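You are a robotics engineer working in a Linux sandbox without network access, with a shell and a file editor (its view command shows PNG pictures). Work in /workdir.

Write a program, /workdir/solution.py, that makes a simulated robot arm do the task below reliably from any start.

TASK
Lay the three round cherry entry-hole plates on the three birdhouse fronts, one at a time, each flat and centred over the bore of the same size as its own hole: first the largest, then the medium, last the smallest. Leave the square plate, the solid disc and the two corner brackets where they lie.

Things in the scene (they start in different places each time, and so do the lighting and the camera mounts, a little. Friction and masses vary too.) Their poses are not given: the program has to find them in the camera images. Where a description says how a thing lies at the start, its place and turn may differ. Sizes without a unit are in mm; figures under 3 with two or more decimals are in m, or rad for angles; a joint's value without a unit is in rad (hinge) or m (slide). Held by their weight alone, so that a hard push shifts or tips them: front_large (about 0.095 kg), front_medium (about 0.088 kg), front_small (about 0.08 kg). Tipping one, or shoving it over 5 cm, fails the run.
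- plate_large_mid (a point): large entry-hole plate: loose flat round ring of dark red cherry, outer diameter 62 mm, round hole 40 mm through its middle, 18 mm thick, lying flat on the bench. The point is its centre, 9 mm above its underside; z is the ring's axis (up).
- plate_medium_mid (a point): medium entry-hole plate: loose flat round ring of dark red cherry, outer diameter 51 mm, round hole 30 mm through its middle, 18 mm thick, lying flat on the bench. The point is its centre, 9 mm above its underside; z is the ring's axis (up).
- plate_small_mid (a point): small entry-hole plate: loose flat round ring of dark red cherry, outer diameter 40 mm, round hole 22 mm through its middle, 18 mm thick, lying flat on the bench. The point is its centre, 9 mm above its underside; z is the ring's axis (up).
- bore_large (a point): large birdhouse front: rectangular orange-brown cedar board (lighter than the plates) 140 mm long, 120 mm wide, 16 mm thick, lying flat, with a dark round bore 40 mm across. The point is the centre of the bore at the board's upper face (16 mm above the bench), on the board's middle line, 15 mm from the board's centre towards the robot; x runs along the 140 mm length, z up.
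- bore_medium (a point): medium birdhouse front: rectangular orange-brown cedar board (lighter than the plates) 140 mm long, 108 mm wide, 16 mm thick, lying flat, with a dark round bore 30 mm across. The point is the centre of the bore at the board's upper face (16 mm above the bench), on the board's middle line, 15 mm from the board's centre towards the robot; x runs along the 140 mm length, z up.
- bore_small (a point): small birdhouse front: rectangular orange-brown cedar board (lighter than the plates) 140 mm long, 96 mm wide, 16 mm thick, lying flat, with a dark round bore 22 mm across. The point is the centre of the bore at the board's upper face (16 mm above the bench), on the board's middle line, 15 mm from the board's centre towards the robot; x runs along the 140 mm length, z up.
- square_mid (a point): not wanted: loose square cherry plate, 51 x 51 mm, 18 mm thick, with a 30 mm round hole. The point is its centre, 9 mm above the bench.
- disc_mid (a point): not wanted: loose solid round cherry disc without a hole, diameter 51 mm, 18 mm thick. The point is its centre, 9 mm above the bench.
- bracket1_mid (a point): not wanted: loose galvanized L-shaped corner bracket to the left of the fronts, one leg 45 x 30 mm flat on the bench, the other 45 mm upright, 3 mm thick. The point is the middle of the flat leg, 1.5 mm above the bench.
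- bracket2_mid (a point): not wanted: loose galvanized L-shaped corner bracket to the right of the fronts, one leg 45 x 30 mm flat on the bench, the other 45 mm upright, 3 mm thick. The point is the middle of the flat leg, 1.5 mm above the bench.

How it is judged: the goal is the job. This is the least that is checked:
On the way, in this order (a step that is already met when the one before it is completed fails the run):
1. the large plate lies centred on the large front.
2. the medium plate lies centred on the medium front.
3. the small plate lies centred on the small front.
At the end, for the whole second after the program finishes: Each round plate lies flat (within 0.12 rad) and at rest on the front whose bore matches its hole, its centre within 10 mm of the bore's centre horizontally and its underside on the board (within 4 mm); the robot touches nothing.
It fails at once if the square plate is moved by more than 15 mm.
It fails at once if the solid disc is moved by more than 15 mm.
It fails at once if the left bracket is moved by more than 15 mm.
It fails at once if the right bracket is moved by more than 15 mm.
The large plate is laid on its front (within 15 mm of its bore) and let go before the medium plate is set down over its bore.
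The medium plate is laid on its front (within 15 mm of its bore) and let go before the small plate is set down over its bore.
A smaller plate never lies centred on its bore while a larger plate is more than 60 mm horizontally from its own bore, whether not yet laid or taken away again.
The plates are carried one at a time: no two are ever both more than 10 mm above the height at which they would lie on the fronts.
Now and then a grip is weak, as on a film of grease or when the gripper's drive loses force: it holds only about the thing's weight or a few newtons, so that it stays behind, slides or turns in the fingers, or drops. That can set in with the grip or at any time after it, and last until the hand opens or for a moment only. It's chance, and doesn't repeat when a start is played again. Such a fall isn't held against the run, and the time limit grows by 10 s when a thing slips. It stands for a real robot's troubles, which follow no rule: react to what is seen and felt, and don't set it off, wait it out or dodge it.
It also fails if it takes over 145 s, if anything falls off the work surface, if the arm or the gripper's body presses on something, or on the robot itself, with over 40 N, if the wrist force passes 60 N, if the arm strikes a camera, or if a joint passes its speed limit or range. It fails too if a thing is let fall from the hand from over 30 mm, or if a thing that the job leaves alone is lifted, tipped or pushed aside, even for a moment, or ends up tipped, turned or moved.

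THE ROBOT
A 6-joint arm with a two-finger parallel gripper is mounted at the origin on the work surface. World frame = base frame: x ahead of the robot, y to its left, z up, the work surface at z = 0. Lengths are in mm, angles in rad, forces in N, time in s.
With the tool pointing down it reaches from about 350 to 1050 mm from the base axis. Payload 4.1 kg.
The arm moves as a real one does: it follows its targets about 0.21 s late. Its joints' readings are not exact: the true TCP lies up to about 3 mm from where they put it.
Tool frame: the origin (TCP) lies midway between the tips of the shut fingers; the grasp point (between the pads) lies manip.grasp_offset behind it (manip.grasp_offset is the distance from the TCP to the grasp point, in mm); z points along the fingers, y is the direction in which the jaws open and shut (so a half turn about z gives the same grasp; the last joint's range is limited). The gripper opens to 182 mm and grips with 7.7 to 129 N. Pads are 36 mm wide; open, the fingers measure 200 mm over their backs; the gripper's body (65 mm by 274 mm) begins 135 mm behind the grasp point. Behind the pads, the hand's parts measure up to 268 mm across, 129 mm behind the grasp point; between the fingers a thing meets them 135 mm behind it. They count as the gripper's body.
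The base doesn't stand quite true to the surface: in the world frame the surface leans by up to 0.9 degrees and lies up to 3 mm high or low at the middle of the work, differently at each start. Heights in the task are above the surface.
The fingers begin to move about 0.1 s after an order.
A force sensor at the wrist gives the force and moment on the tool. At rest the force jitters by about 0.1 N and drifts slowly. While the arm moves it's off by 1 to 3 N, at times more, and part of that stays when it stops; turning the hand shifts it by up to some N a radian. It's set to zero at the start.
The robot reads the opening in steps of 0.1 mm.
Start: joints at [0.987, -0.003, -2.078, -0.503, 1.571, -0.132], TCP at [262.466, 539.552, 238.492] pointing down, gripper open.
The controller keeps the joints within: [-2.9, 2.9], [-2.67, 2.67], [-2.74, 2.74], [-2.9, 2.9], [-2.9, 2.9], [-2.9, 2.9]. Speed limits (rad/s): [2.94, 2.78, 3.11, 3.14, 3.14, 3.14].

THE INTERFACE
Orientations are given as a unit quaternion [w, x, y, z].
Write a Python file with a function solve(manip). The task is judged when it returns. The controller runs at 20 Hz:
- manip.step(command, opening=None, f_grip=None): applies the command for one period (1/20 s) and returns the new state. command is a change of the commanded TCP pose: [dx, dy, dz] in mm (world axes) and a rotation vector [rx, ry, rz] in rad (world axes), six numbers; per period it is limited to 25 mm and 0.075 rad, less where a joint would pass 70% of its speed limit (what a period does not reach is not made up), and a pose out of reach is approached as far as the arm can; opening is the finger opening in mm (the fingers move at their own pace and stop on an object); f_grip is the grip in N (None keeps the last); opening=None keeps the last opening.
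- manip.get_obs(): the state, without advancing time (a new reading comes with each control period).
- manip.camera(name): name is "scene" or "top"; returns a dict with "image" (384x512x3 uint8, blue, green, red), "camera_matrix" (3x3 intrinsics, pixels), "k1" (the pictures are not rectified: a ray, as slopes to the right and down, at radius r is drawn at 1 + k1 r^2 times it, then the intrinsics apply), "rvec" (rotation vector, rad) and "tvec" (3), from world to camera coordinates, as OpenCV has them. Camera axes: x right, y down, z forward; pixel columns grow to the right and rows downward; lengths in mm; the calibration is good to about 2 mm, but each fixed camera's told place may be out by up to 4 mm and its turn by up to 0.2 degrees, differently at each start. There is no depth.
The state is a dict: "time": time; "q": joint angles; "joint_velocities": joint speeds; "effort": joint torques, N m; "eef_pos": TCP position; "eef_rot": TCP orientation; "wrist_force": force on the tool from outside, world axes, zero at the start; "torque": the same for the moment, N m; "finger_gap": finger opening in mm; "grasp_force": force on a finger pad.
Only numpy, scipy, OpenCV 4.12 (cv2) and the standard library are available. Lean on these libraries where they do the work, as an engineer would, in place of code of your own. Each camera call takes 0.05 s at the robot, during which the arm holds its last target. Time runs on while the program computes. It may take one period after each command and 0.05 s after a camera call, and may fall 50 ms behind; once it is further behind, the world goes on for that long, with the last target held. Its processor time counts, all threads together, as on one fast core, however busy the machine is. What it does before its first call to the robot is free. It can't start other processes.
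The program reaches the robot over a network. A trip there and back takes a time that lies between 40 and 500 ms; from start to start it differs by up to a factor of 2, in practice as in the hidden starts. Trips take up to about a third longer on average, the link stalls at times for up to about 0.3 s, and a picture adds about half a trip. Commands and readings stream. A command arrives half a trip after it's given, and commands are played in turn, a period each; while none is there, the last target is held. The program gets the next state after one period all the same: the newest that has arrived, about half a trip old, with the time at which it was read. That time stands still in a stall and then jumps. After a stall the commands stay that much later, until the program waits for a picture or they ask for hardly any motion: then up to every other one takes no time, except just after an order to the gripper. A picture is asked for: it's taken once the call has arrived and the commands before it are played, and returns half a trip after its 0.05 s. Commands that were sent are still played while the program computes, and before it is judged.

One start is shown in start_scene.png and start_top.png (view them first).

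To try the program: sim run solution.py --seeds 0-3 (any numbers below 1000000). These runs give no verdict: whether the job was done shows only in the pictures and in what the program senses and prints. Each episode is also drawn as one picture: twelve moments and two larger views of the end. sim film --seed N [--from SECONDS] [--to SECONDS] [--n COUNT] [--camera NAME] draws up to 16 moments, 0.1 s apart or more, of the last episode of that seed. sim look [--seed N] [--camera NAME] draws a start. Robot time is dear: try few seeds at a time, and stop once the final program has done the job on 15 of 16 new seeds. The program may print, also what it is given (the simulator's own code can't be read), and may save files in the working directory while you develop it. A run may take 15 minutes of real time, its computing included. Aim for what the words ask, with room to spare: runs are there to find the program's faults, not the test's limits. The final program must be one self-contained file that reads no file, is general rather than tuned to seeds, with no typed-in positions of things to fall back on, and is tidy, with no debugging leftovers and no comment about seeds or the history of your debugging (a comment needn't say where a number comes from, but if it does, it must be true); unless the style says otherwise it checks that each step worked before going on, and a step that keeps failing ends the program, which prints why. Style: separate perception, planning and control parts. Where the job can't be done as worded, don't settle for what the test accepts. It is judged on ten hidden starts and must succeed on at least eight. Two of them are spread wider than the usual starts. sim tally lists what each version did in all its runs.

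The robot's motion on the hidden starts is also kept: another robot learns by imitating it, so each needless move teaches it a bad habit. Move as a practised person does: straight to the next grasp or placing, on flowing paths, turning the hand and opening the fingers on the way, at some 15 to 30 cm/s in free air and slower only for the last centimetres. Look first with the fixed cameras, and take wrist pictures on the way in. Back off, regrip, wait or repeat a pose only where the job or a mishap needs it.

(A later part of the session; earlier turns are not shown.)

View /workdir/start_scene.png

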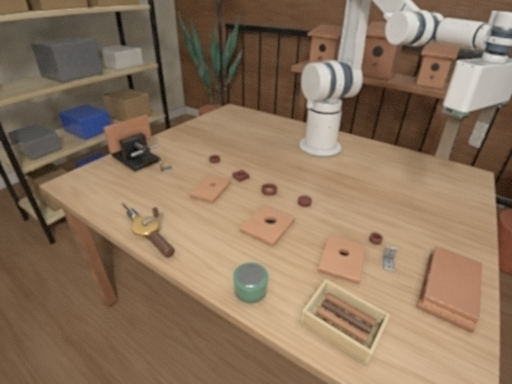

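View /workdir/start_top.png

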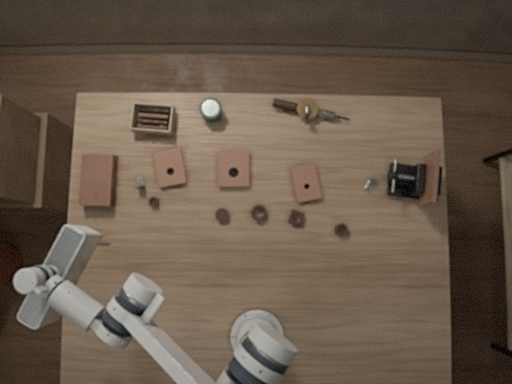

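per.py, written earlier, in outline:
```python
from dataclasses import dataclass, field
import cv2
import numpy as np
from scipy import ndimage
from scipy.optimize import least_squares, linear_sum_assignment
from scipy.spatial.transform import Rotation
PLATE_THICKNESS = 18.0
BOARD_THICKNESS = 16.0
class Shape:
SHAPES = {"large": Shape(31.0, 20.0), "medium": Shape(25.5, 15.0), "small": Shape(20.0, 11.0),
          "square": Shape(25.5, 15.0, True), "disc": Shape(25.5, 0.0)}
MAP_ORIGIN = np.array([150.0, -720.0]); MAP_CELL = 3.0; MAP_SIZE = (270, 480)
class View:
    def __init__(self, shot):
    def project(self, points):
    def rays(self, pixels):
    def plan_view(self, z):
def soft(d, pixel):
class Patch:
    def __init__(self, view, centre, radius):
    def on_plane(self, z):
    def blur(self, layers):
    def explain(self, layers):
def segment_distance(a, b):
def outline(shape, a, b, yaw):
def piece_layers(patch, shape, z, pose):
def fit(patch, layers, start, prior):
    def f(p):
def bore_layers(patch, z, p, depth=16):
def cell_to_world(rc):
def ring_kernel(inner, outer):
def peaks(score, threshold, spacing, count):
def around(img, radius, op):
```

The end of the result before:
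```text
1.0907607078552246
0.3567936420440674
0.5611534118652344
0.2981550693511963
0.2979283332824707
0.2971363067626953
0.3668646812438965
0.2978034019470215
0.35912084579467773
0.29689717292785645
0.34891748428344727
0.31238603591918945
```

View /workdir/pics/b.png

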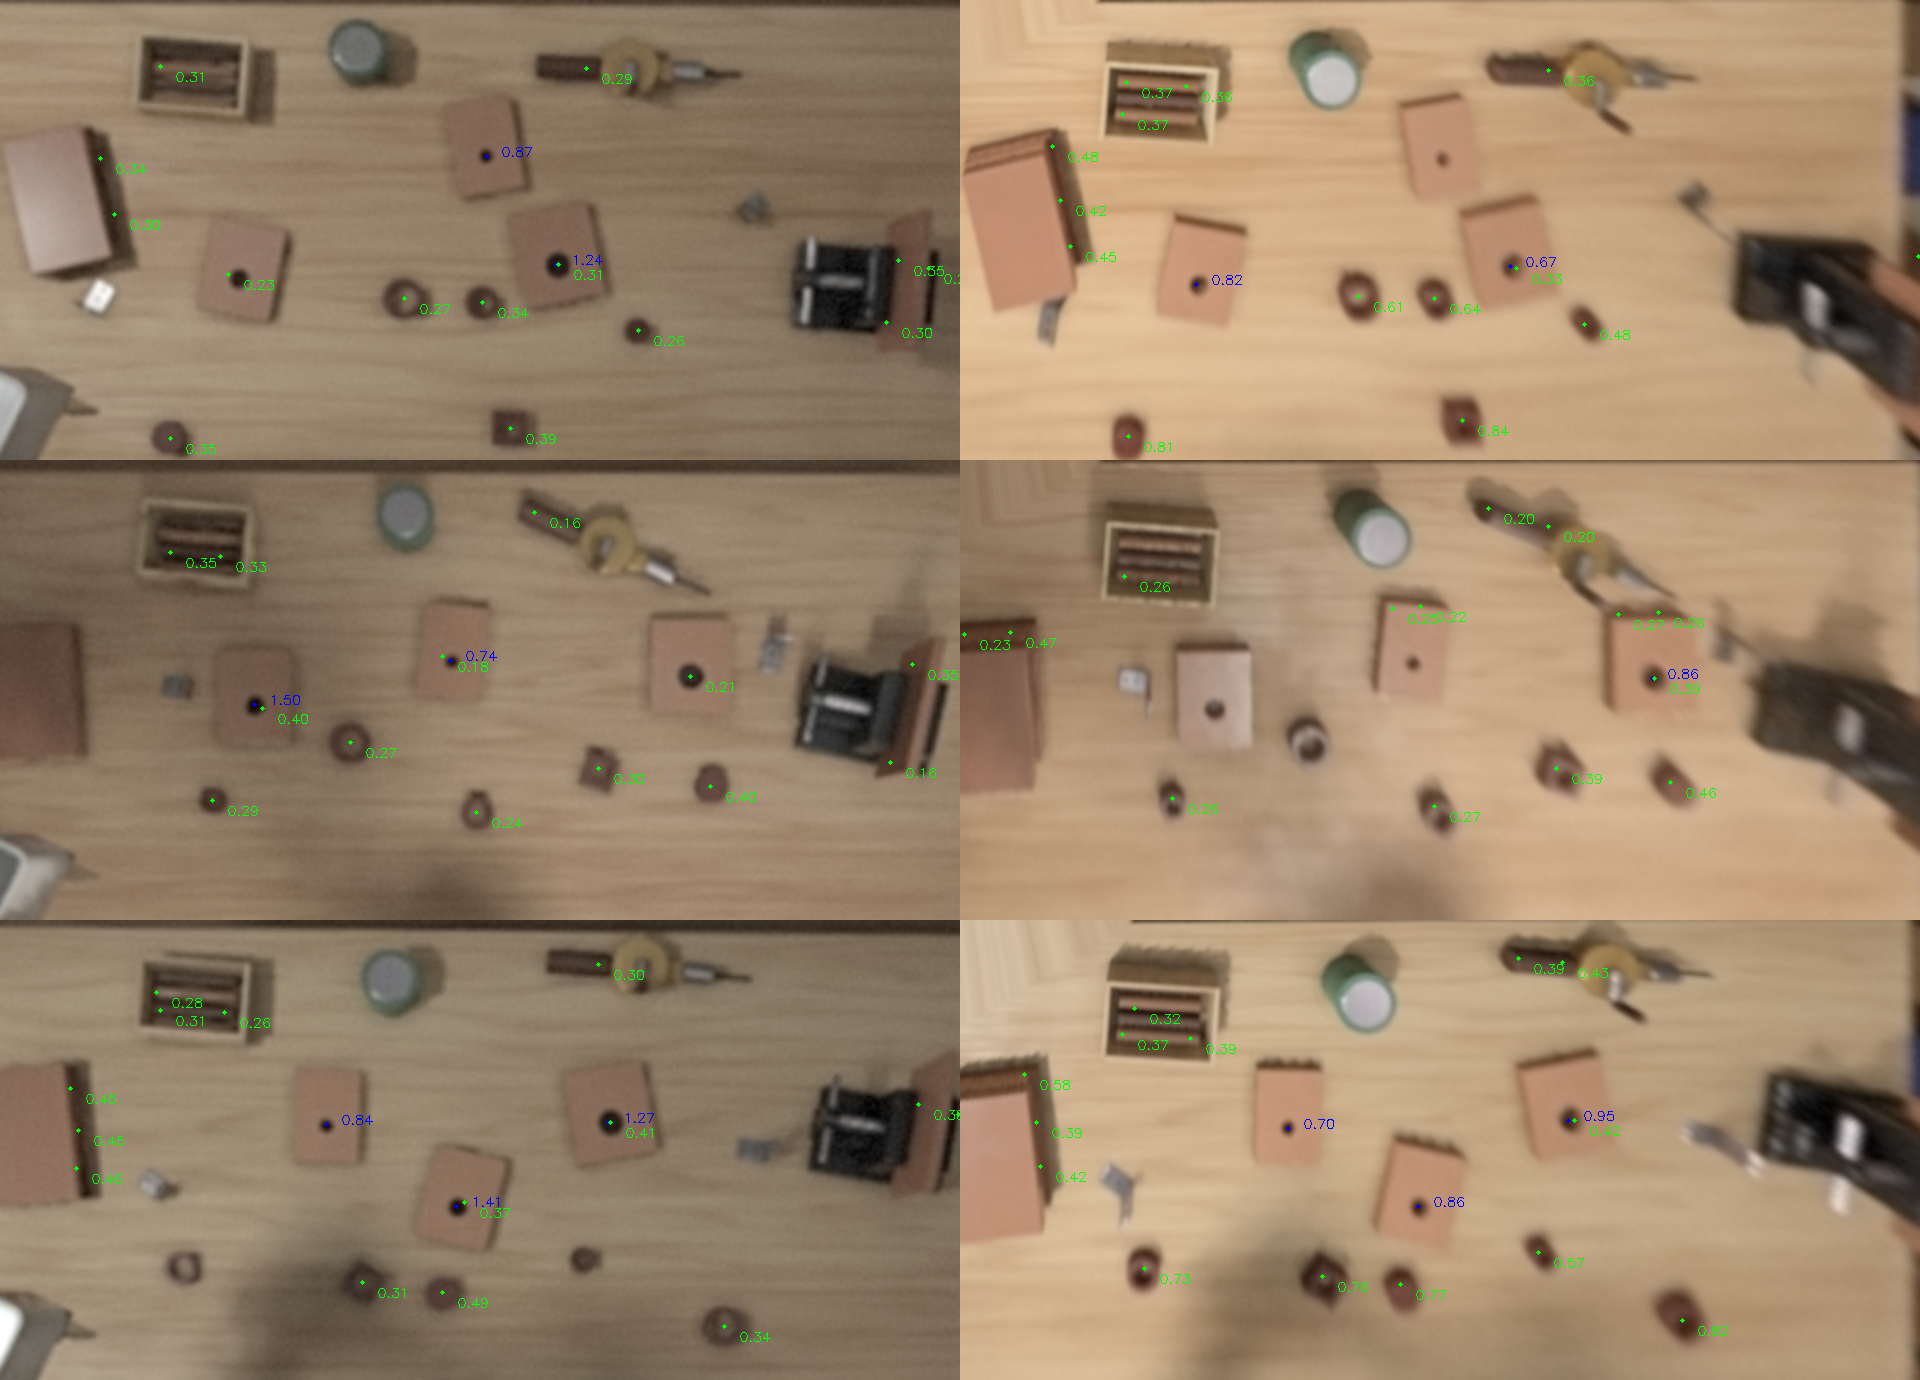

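```bash
cd /workdir; cat > t2.py <<'E'
from per import *
import pickle,glob,time
rows=[]
for f in sorted(glob.glob('data/s*.pkl')):
    d=pickle.load(open(f,'rb'))
    r=[]
    for n in('top','scene'):
        v=View(d[n][0]); p=np.log(cv2.GaussianBlur(v.plan_view(14).astype(np.float32),(0,0),0.7)+10)
        m=p[...,0]+p[...,2]-2*p[...,1]; print(np.median(m)); m-=np.median(m)
        r.append(cv2.resize(np.clip(60+m*600,0,255).astype(np.uint8)[::-1,::-1],None,fx=2,fy=2)[:460])
    rows.append(np.hstack(r))
cv2.imwrite('pics/b.png',np.vstack(rows[2:]))
E
python3 t2.py; mkdir -p looks; for s in $(seq 100 139); do sim look --seed $s --camera top >/dev/null; mv pics/look_$s.png looks/top_$s.png; done; python3 -c "
import cv2,numpy as np
I=[cv2.imread('looks/top_%d.png'%s)[85:305,60:460] for s in range(100,140)]
cv2.imwrite('pics/a.png',np.vstack([np.hstack(I[i:i+5]) for i in range(0,40,5)]))"
```

View /workdir/pics/b.png

View /workdir/pics/a.png

```text
-0.012261391
-0.023953438
-0.06621647
-0.06899166
-0.053959846
-0.07762146
-0.04484558
-0.06371832
-0.03748703
-0.037857533
-0.064162254
-0.071056366
mv: cannot stat 'pics/look_100.png': No such file or directory
mv: cannot stat 'pics/look_101.png': No such file or directory
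mv: cannot stat 'pics/look_102.png': No such file or directory
mv: cannot stat 'pics/look_103.png': No such file or directory
mv: cannot stat 'pics/look_104.png': No such file or directory
mv: cannot stat 'pics/look_105.png': No such file or directory
mv: cannot stat 'pics/look_106.png': No such file or directory
mv: cannot stat 'pics/look_107.png': No such file or directory
mv: cannot stat 'pics/look_108.png': No such file or directory
mv: cannot stat 'pics/look_109.png': No such file or directory
mv: cannot stat 'pics/look_110.png': No such file or directory
mv: cannot stat 'pics/look_111.png': No such file or directory
mv: cannot stat 'pics/look_112.png': No such file or directory
mv: cannot stat 'pics/look_113.png': No such file or directory
mv: cannot stat 'pics/look_114.png': No such file or directory
mv: cannot stat 'pics/look_115.png': No such file or directory
mv: cannot stat 'pics/look_116.png': No such file or directory
mv: cannot stat 'pics/look_117.png': No such file or directory
mv: cannot stat 'pics/look_118.png': No such file or directory
mv: cannot stat 'pics/look_119.png': No such file or directory
mv: cannot stat 'pics/look_120.png': No such file or directory
mv: cannot stat 'pics/look_121.png': No such file or directory
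mv: cannot stat 'pics/look_122.png': No such file or directory
mv: cannot stat 'pics/look_123.png': No such file or directory
mv: cannot stat 'pics/look_124.png': No such file or directory
mv: cannot stat 'pics/look_125.png': No such file or directory
mv: cannot stat 'pics/look_126.png': No such file or directory
mv: cannot stat 'pics/look_127.png': No such file or directory
mv: cannot stat 'pics/look_128.png': No such file or directory
mv: cannot stat 'pics/look_129.png': No such file or directory
mv: cannot stat 'pics/look_130.png': No such file or directory
mv: cannot stat 'pics/look_131.png': No such file or directory
mv: cannot stat 'pics/look_132.png': No such file or directory
mv: cannot stat 'pics/look_133.png': No such file or directory
mv: cannot stat 'pics/look_134.png': No such file or directory
mv: cannot stat 'pics/look_135.png': No such file or directory
mv: cannot stat 'pics/look_136.png': No such file or directory
mv: cannot stat 'pics/look_137.png': No such file or directory
mv: cannot stat 'pics/look_138.png': No such file or directory
mv: cannot stat 'pics/look_139.png': No such file or directory
[ WARN:0@0.020] global loadsave.cpp:275 findDecoder imread_('looks/top_100.png'): can't open/read file: check file path/integrity
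Traceback (most recent call last):
  File "<string>", line 3, in <module>
    I=[cv2.imread('looks/top_%d.png'%s)[85:305,60:460] for s in range(100,140)]
       ~~~~~~~~~~~~~~~~~~~~~~~~~~~~~~~~^^^^^^^^^^^^^^^
TypeError: 'NoneType' object is not subscriptable
```

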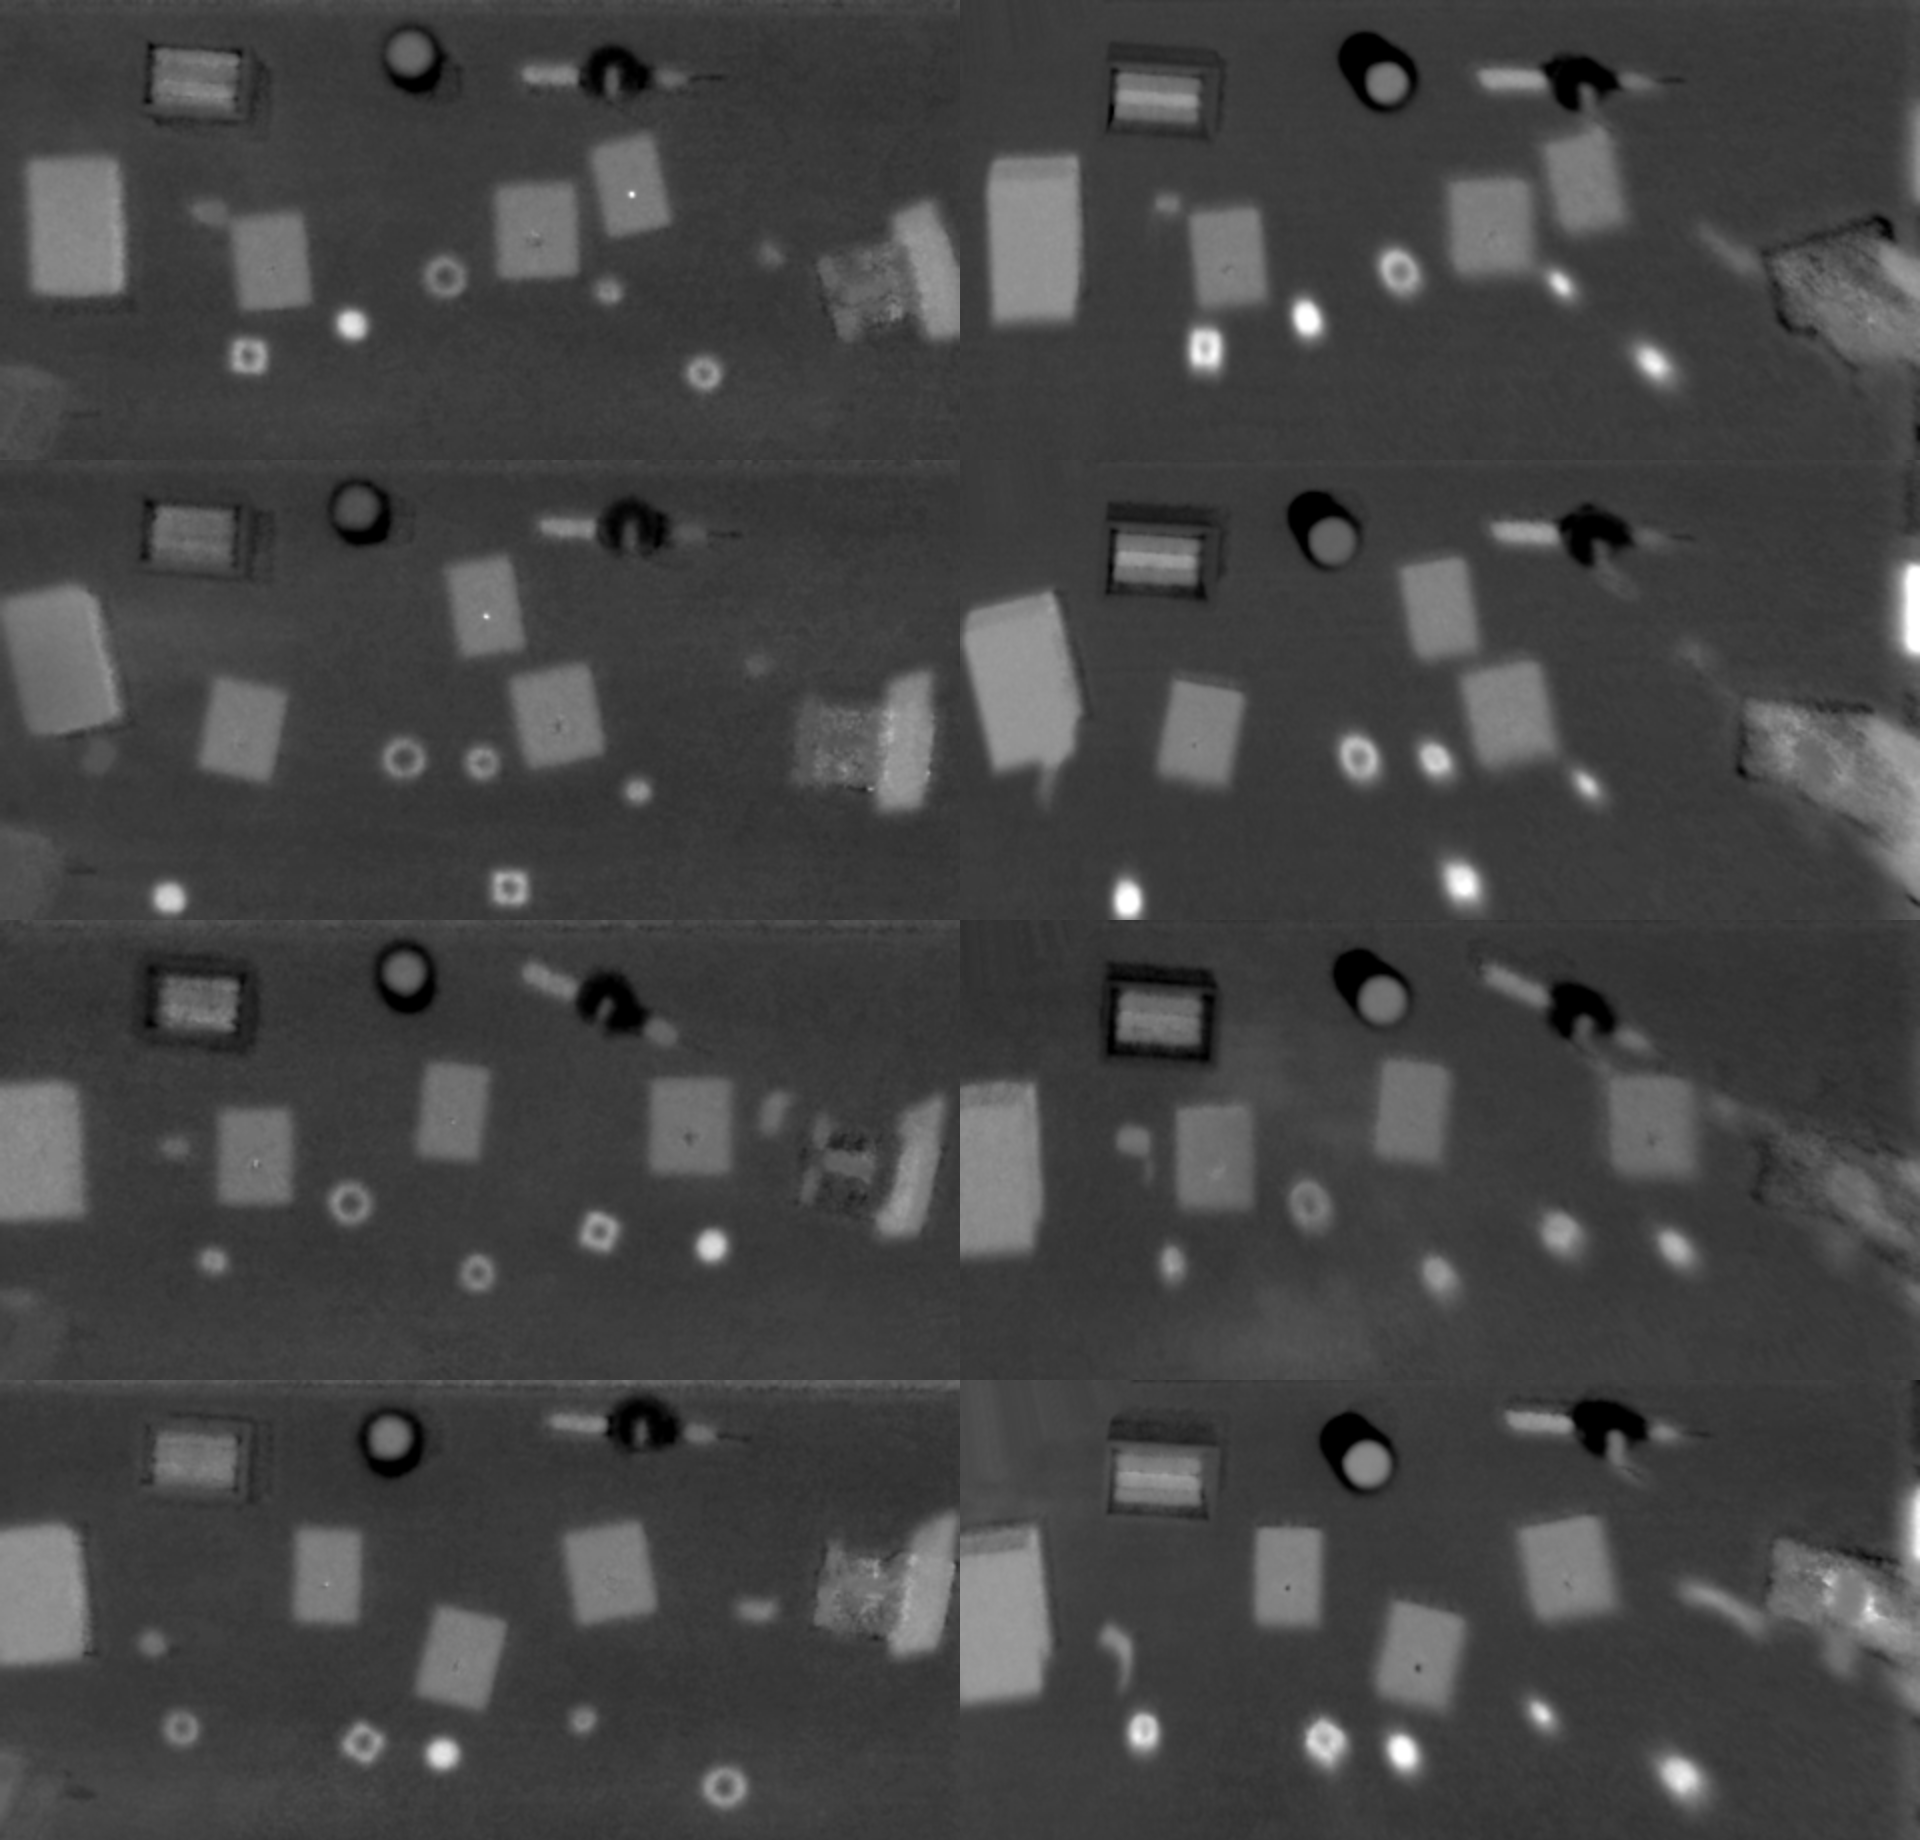

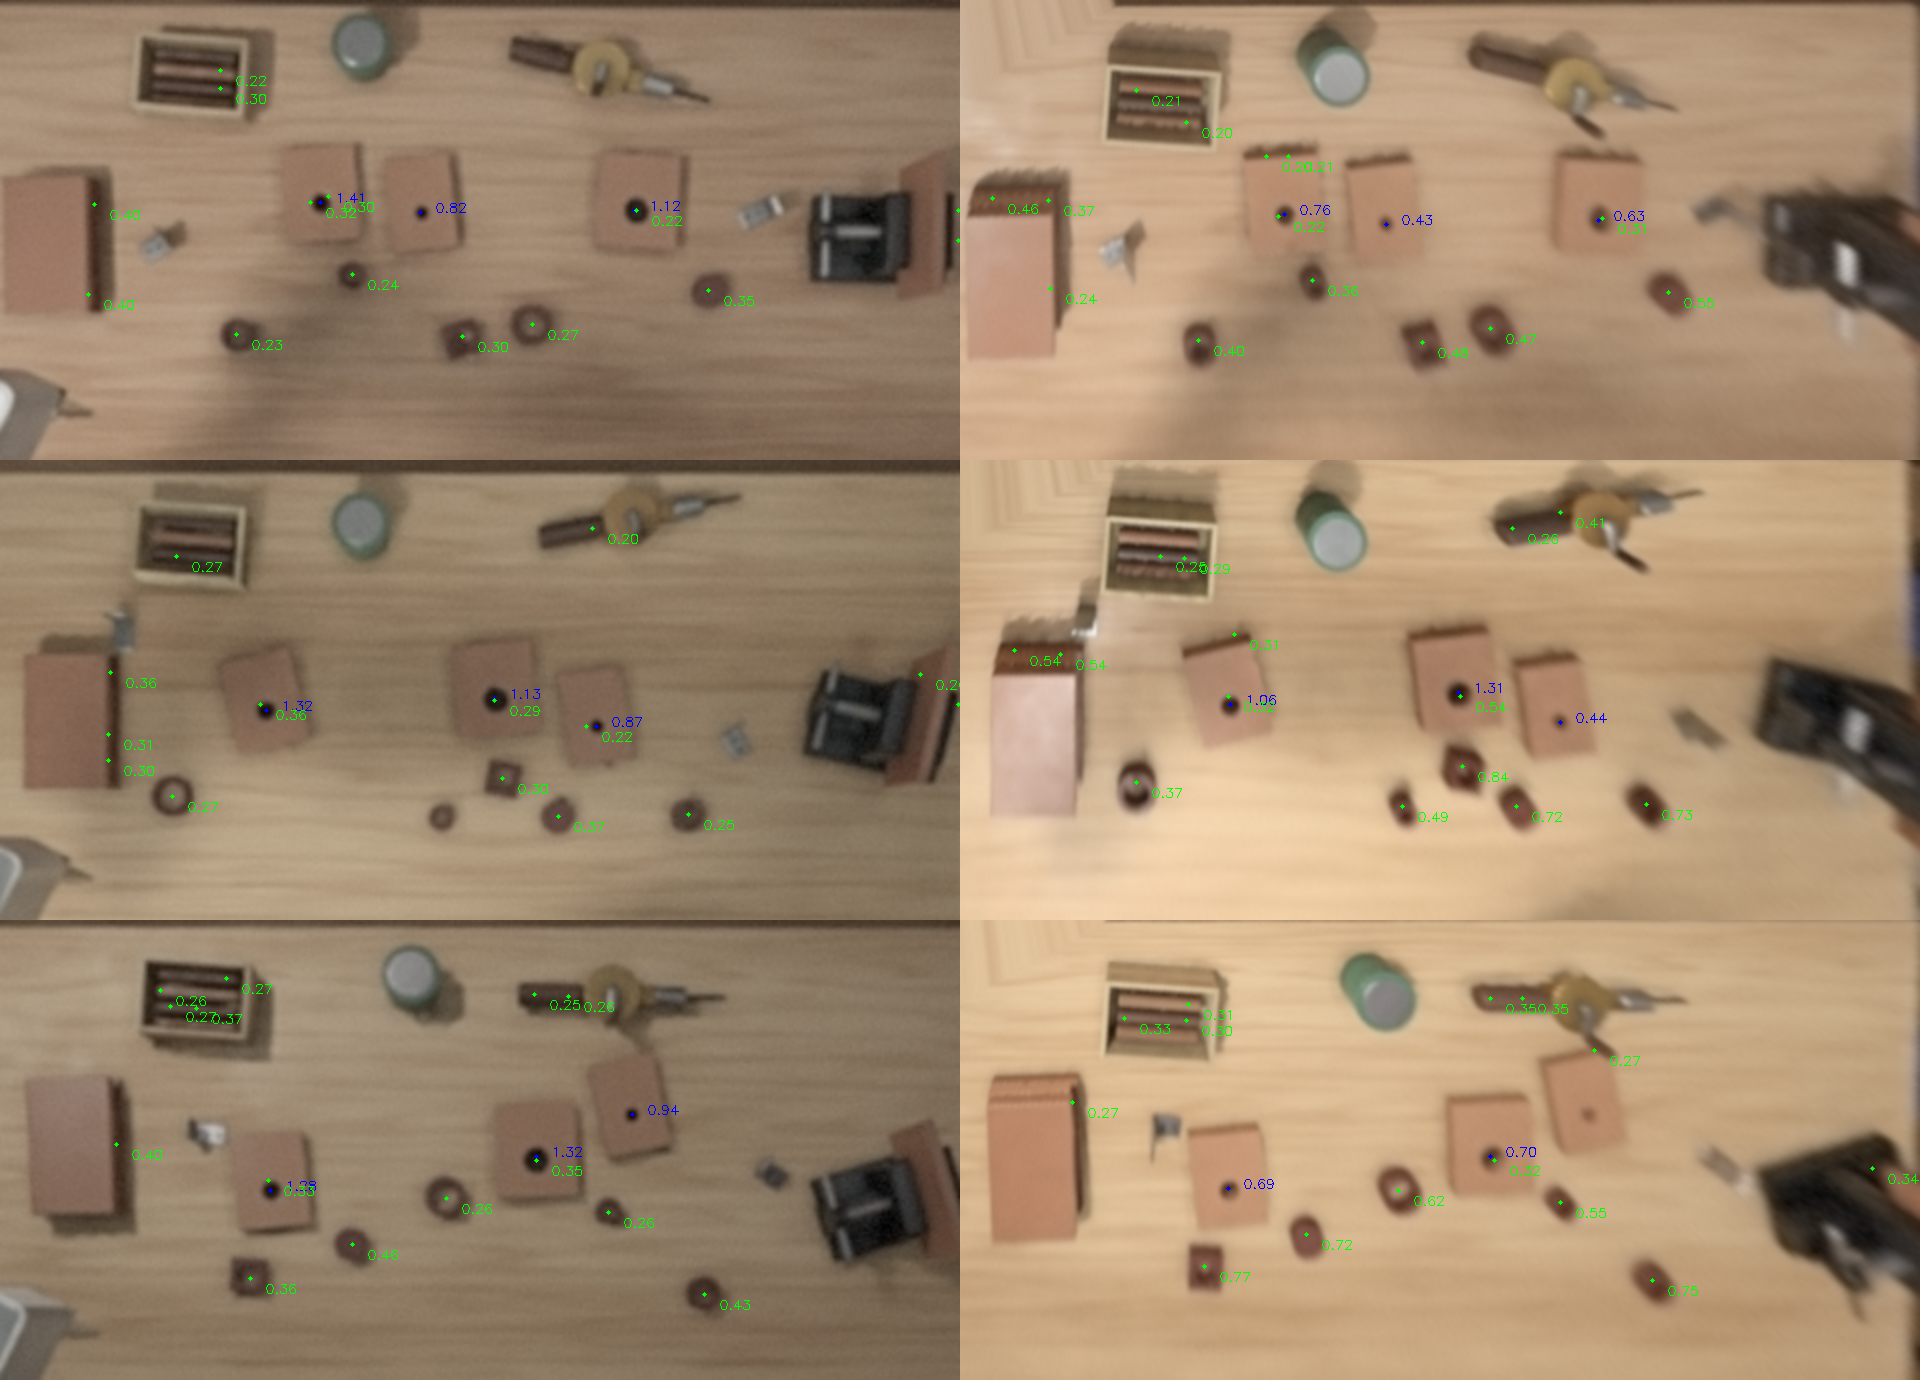

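```bash
cd /workdir; ls pics | tr '\n' ' '; for i in $(seq 2 41); do mv pics/look_$i.png looks/top_$((i+98)).png; done; python3 -c "
import cv2,numpy as np
I=[cv2.imread('looks/top_%d.png'%s)[85:305,60:460] for s in range(100,140)]
cv2.imwrite('pics/a.png',np.vstack([np.hstack(I[i:i+5]) for i in range(0,40,5)]))"
```

View /workdir/pics/a.png

```text
a.png b.png c.png film_7_1.png look_1.png look_10.png look_11.png look_12.png look_13.png look_14.png look_15.png look_16.png look_17.png look_18.png look_19.png look_2.png look_20.png look_21.png look_22.png look_23.png look_24.png look_25.png look_26.png look_27.png look_28.png look_29.png look_3.png look_30.png look_31.png look_32.png look_33.png look_34.png look_35.png look_36.png look_37.png look_38.png look_39.png look_4.png look_40.png look_41.png look_5.png look_6.png look_7.png look_8.png look_9.png
```

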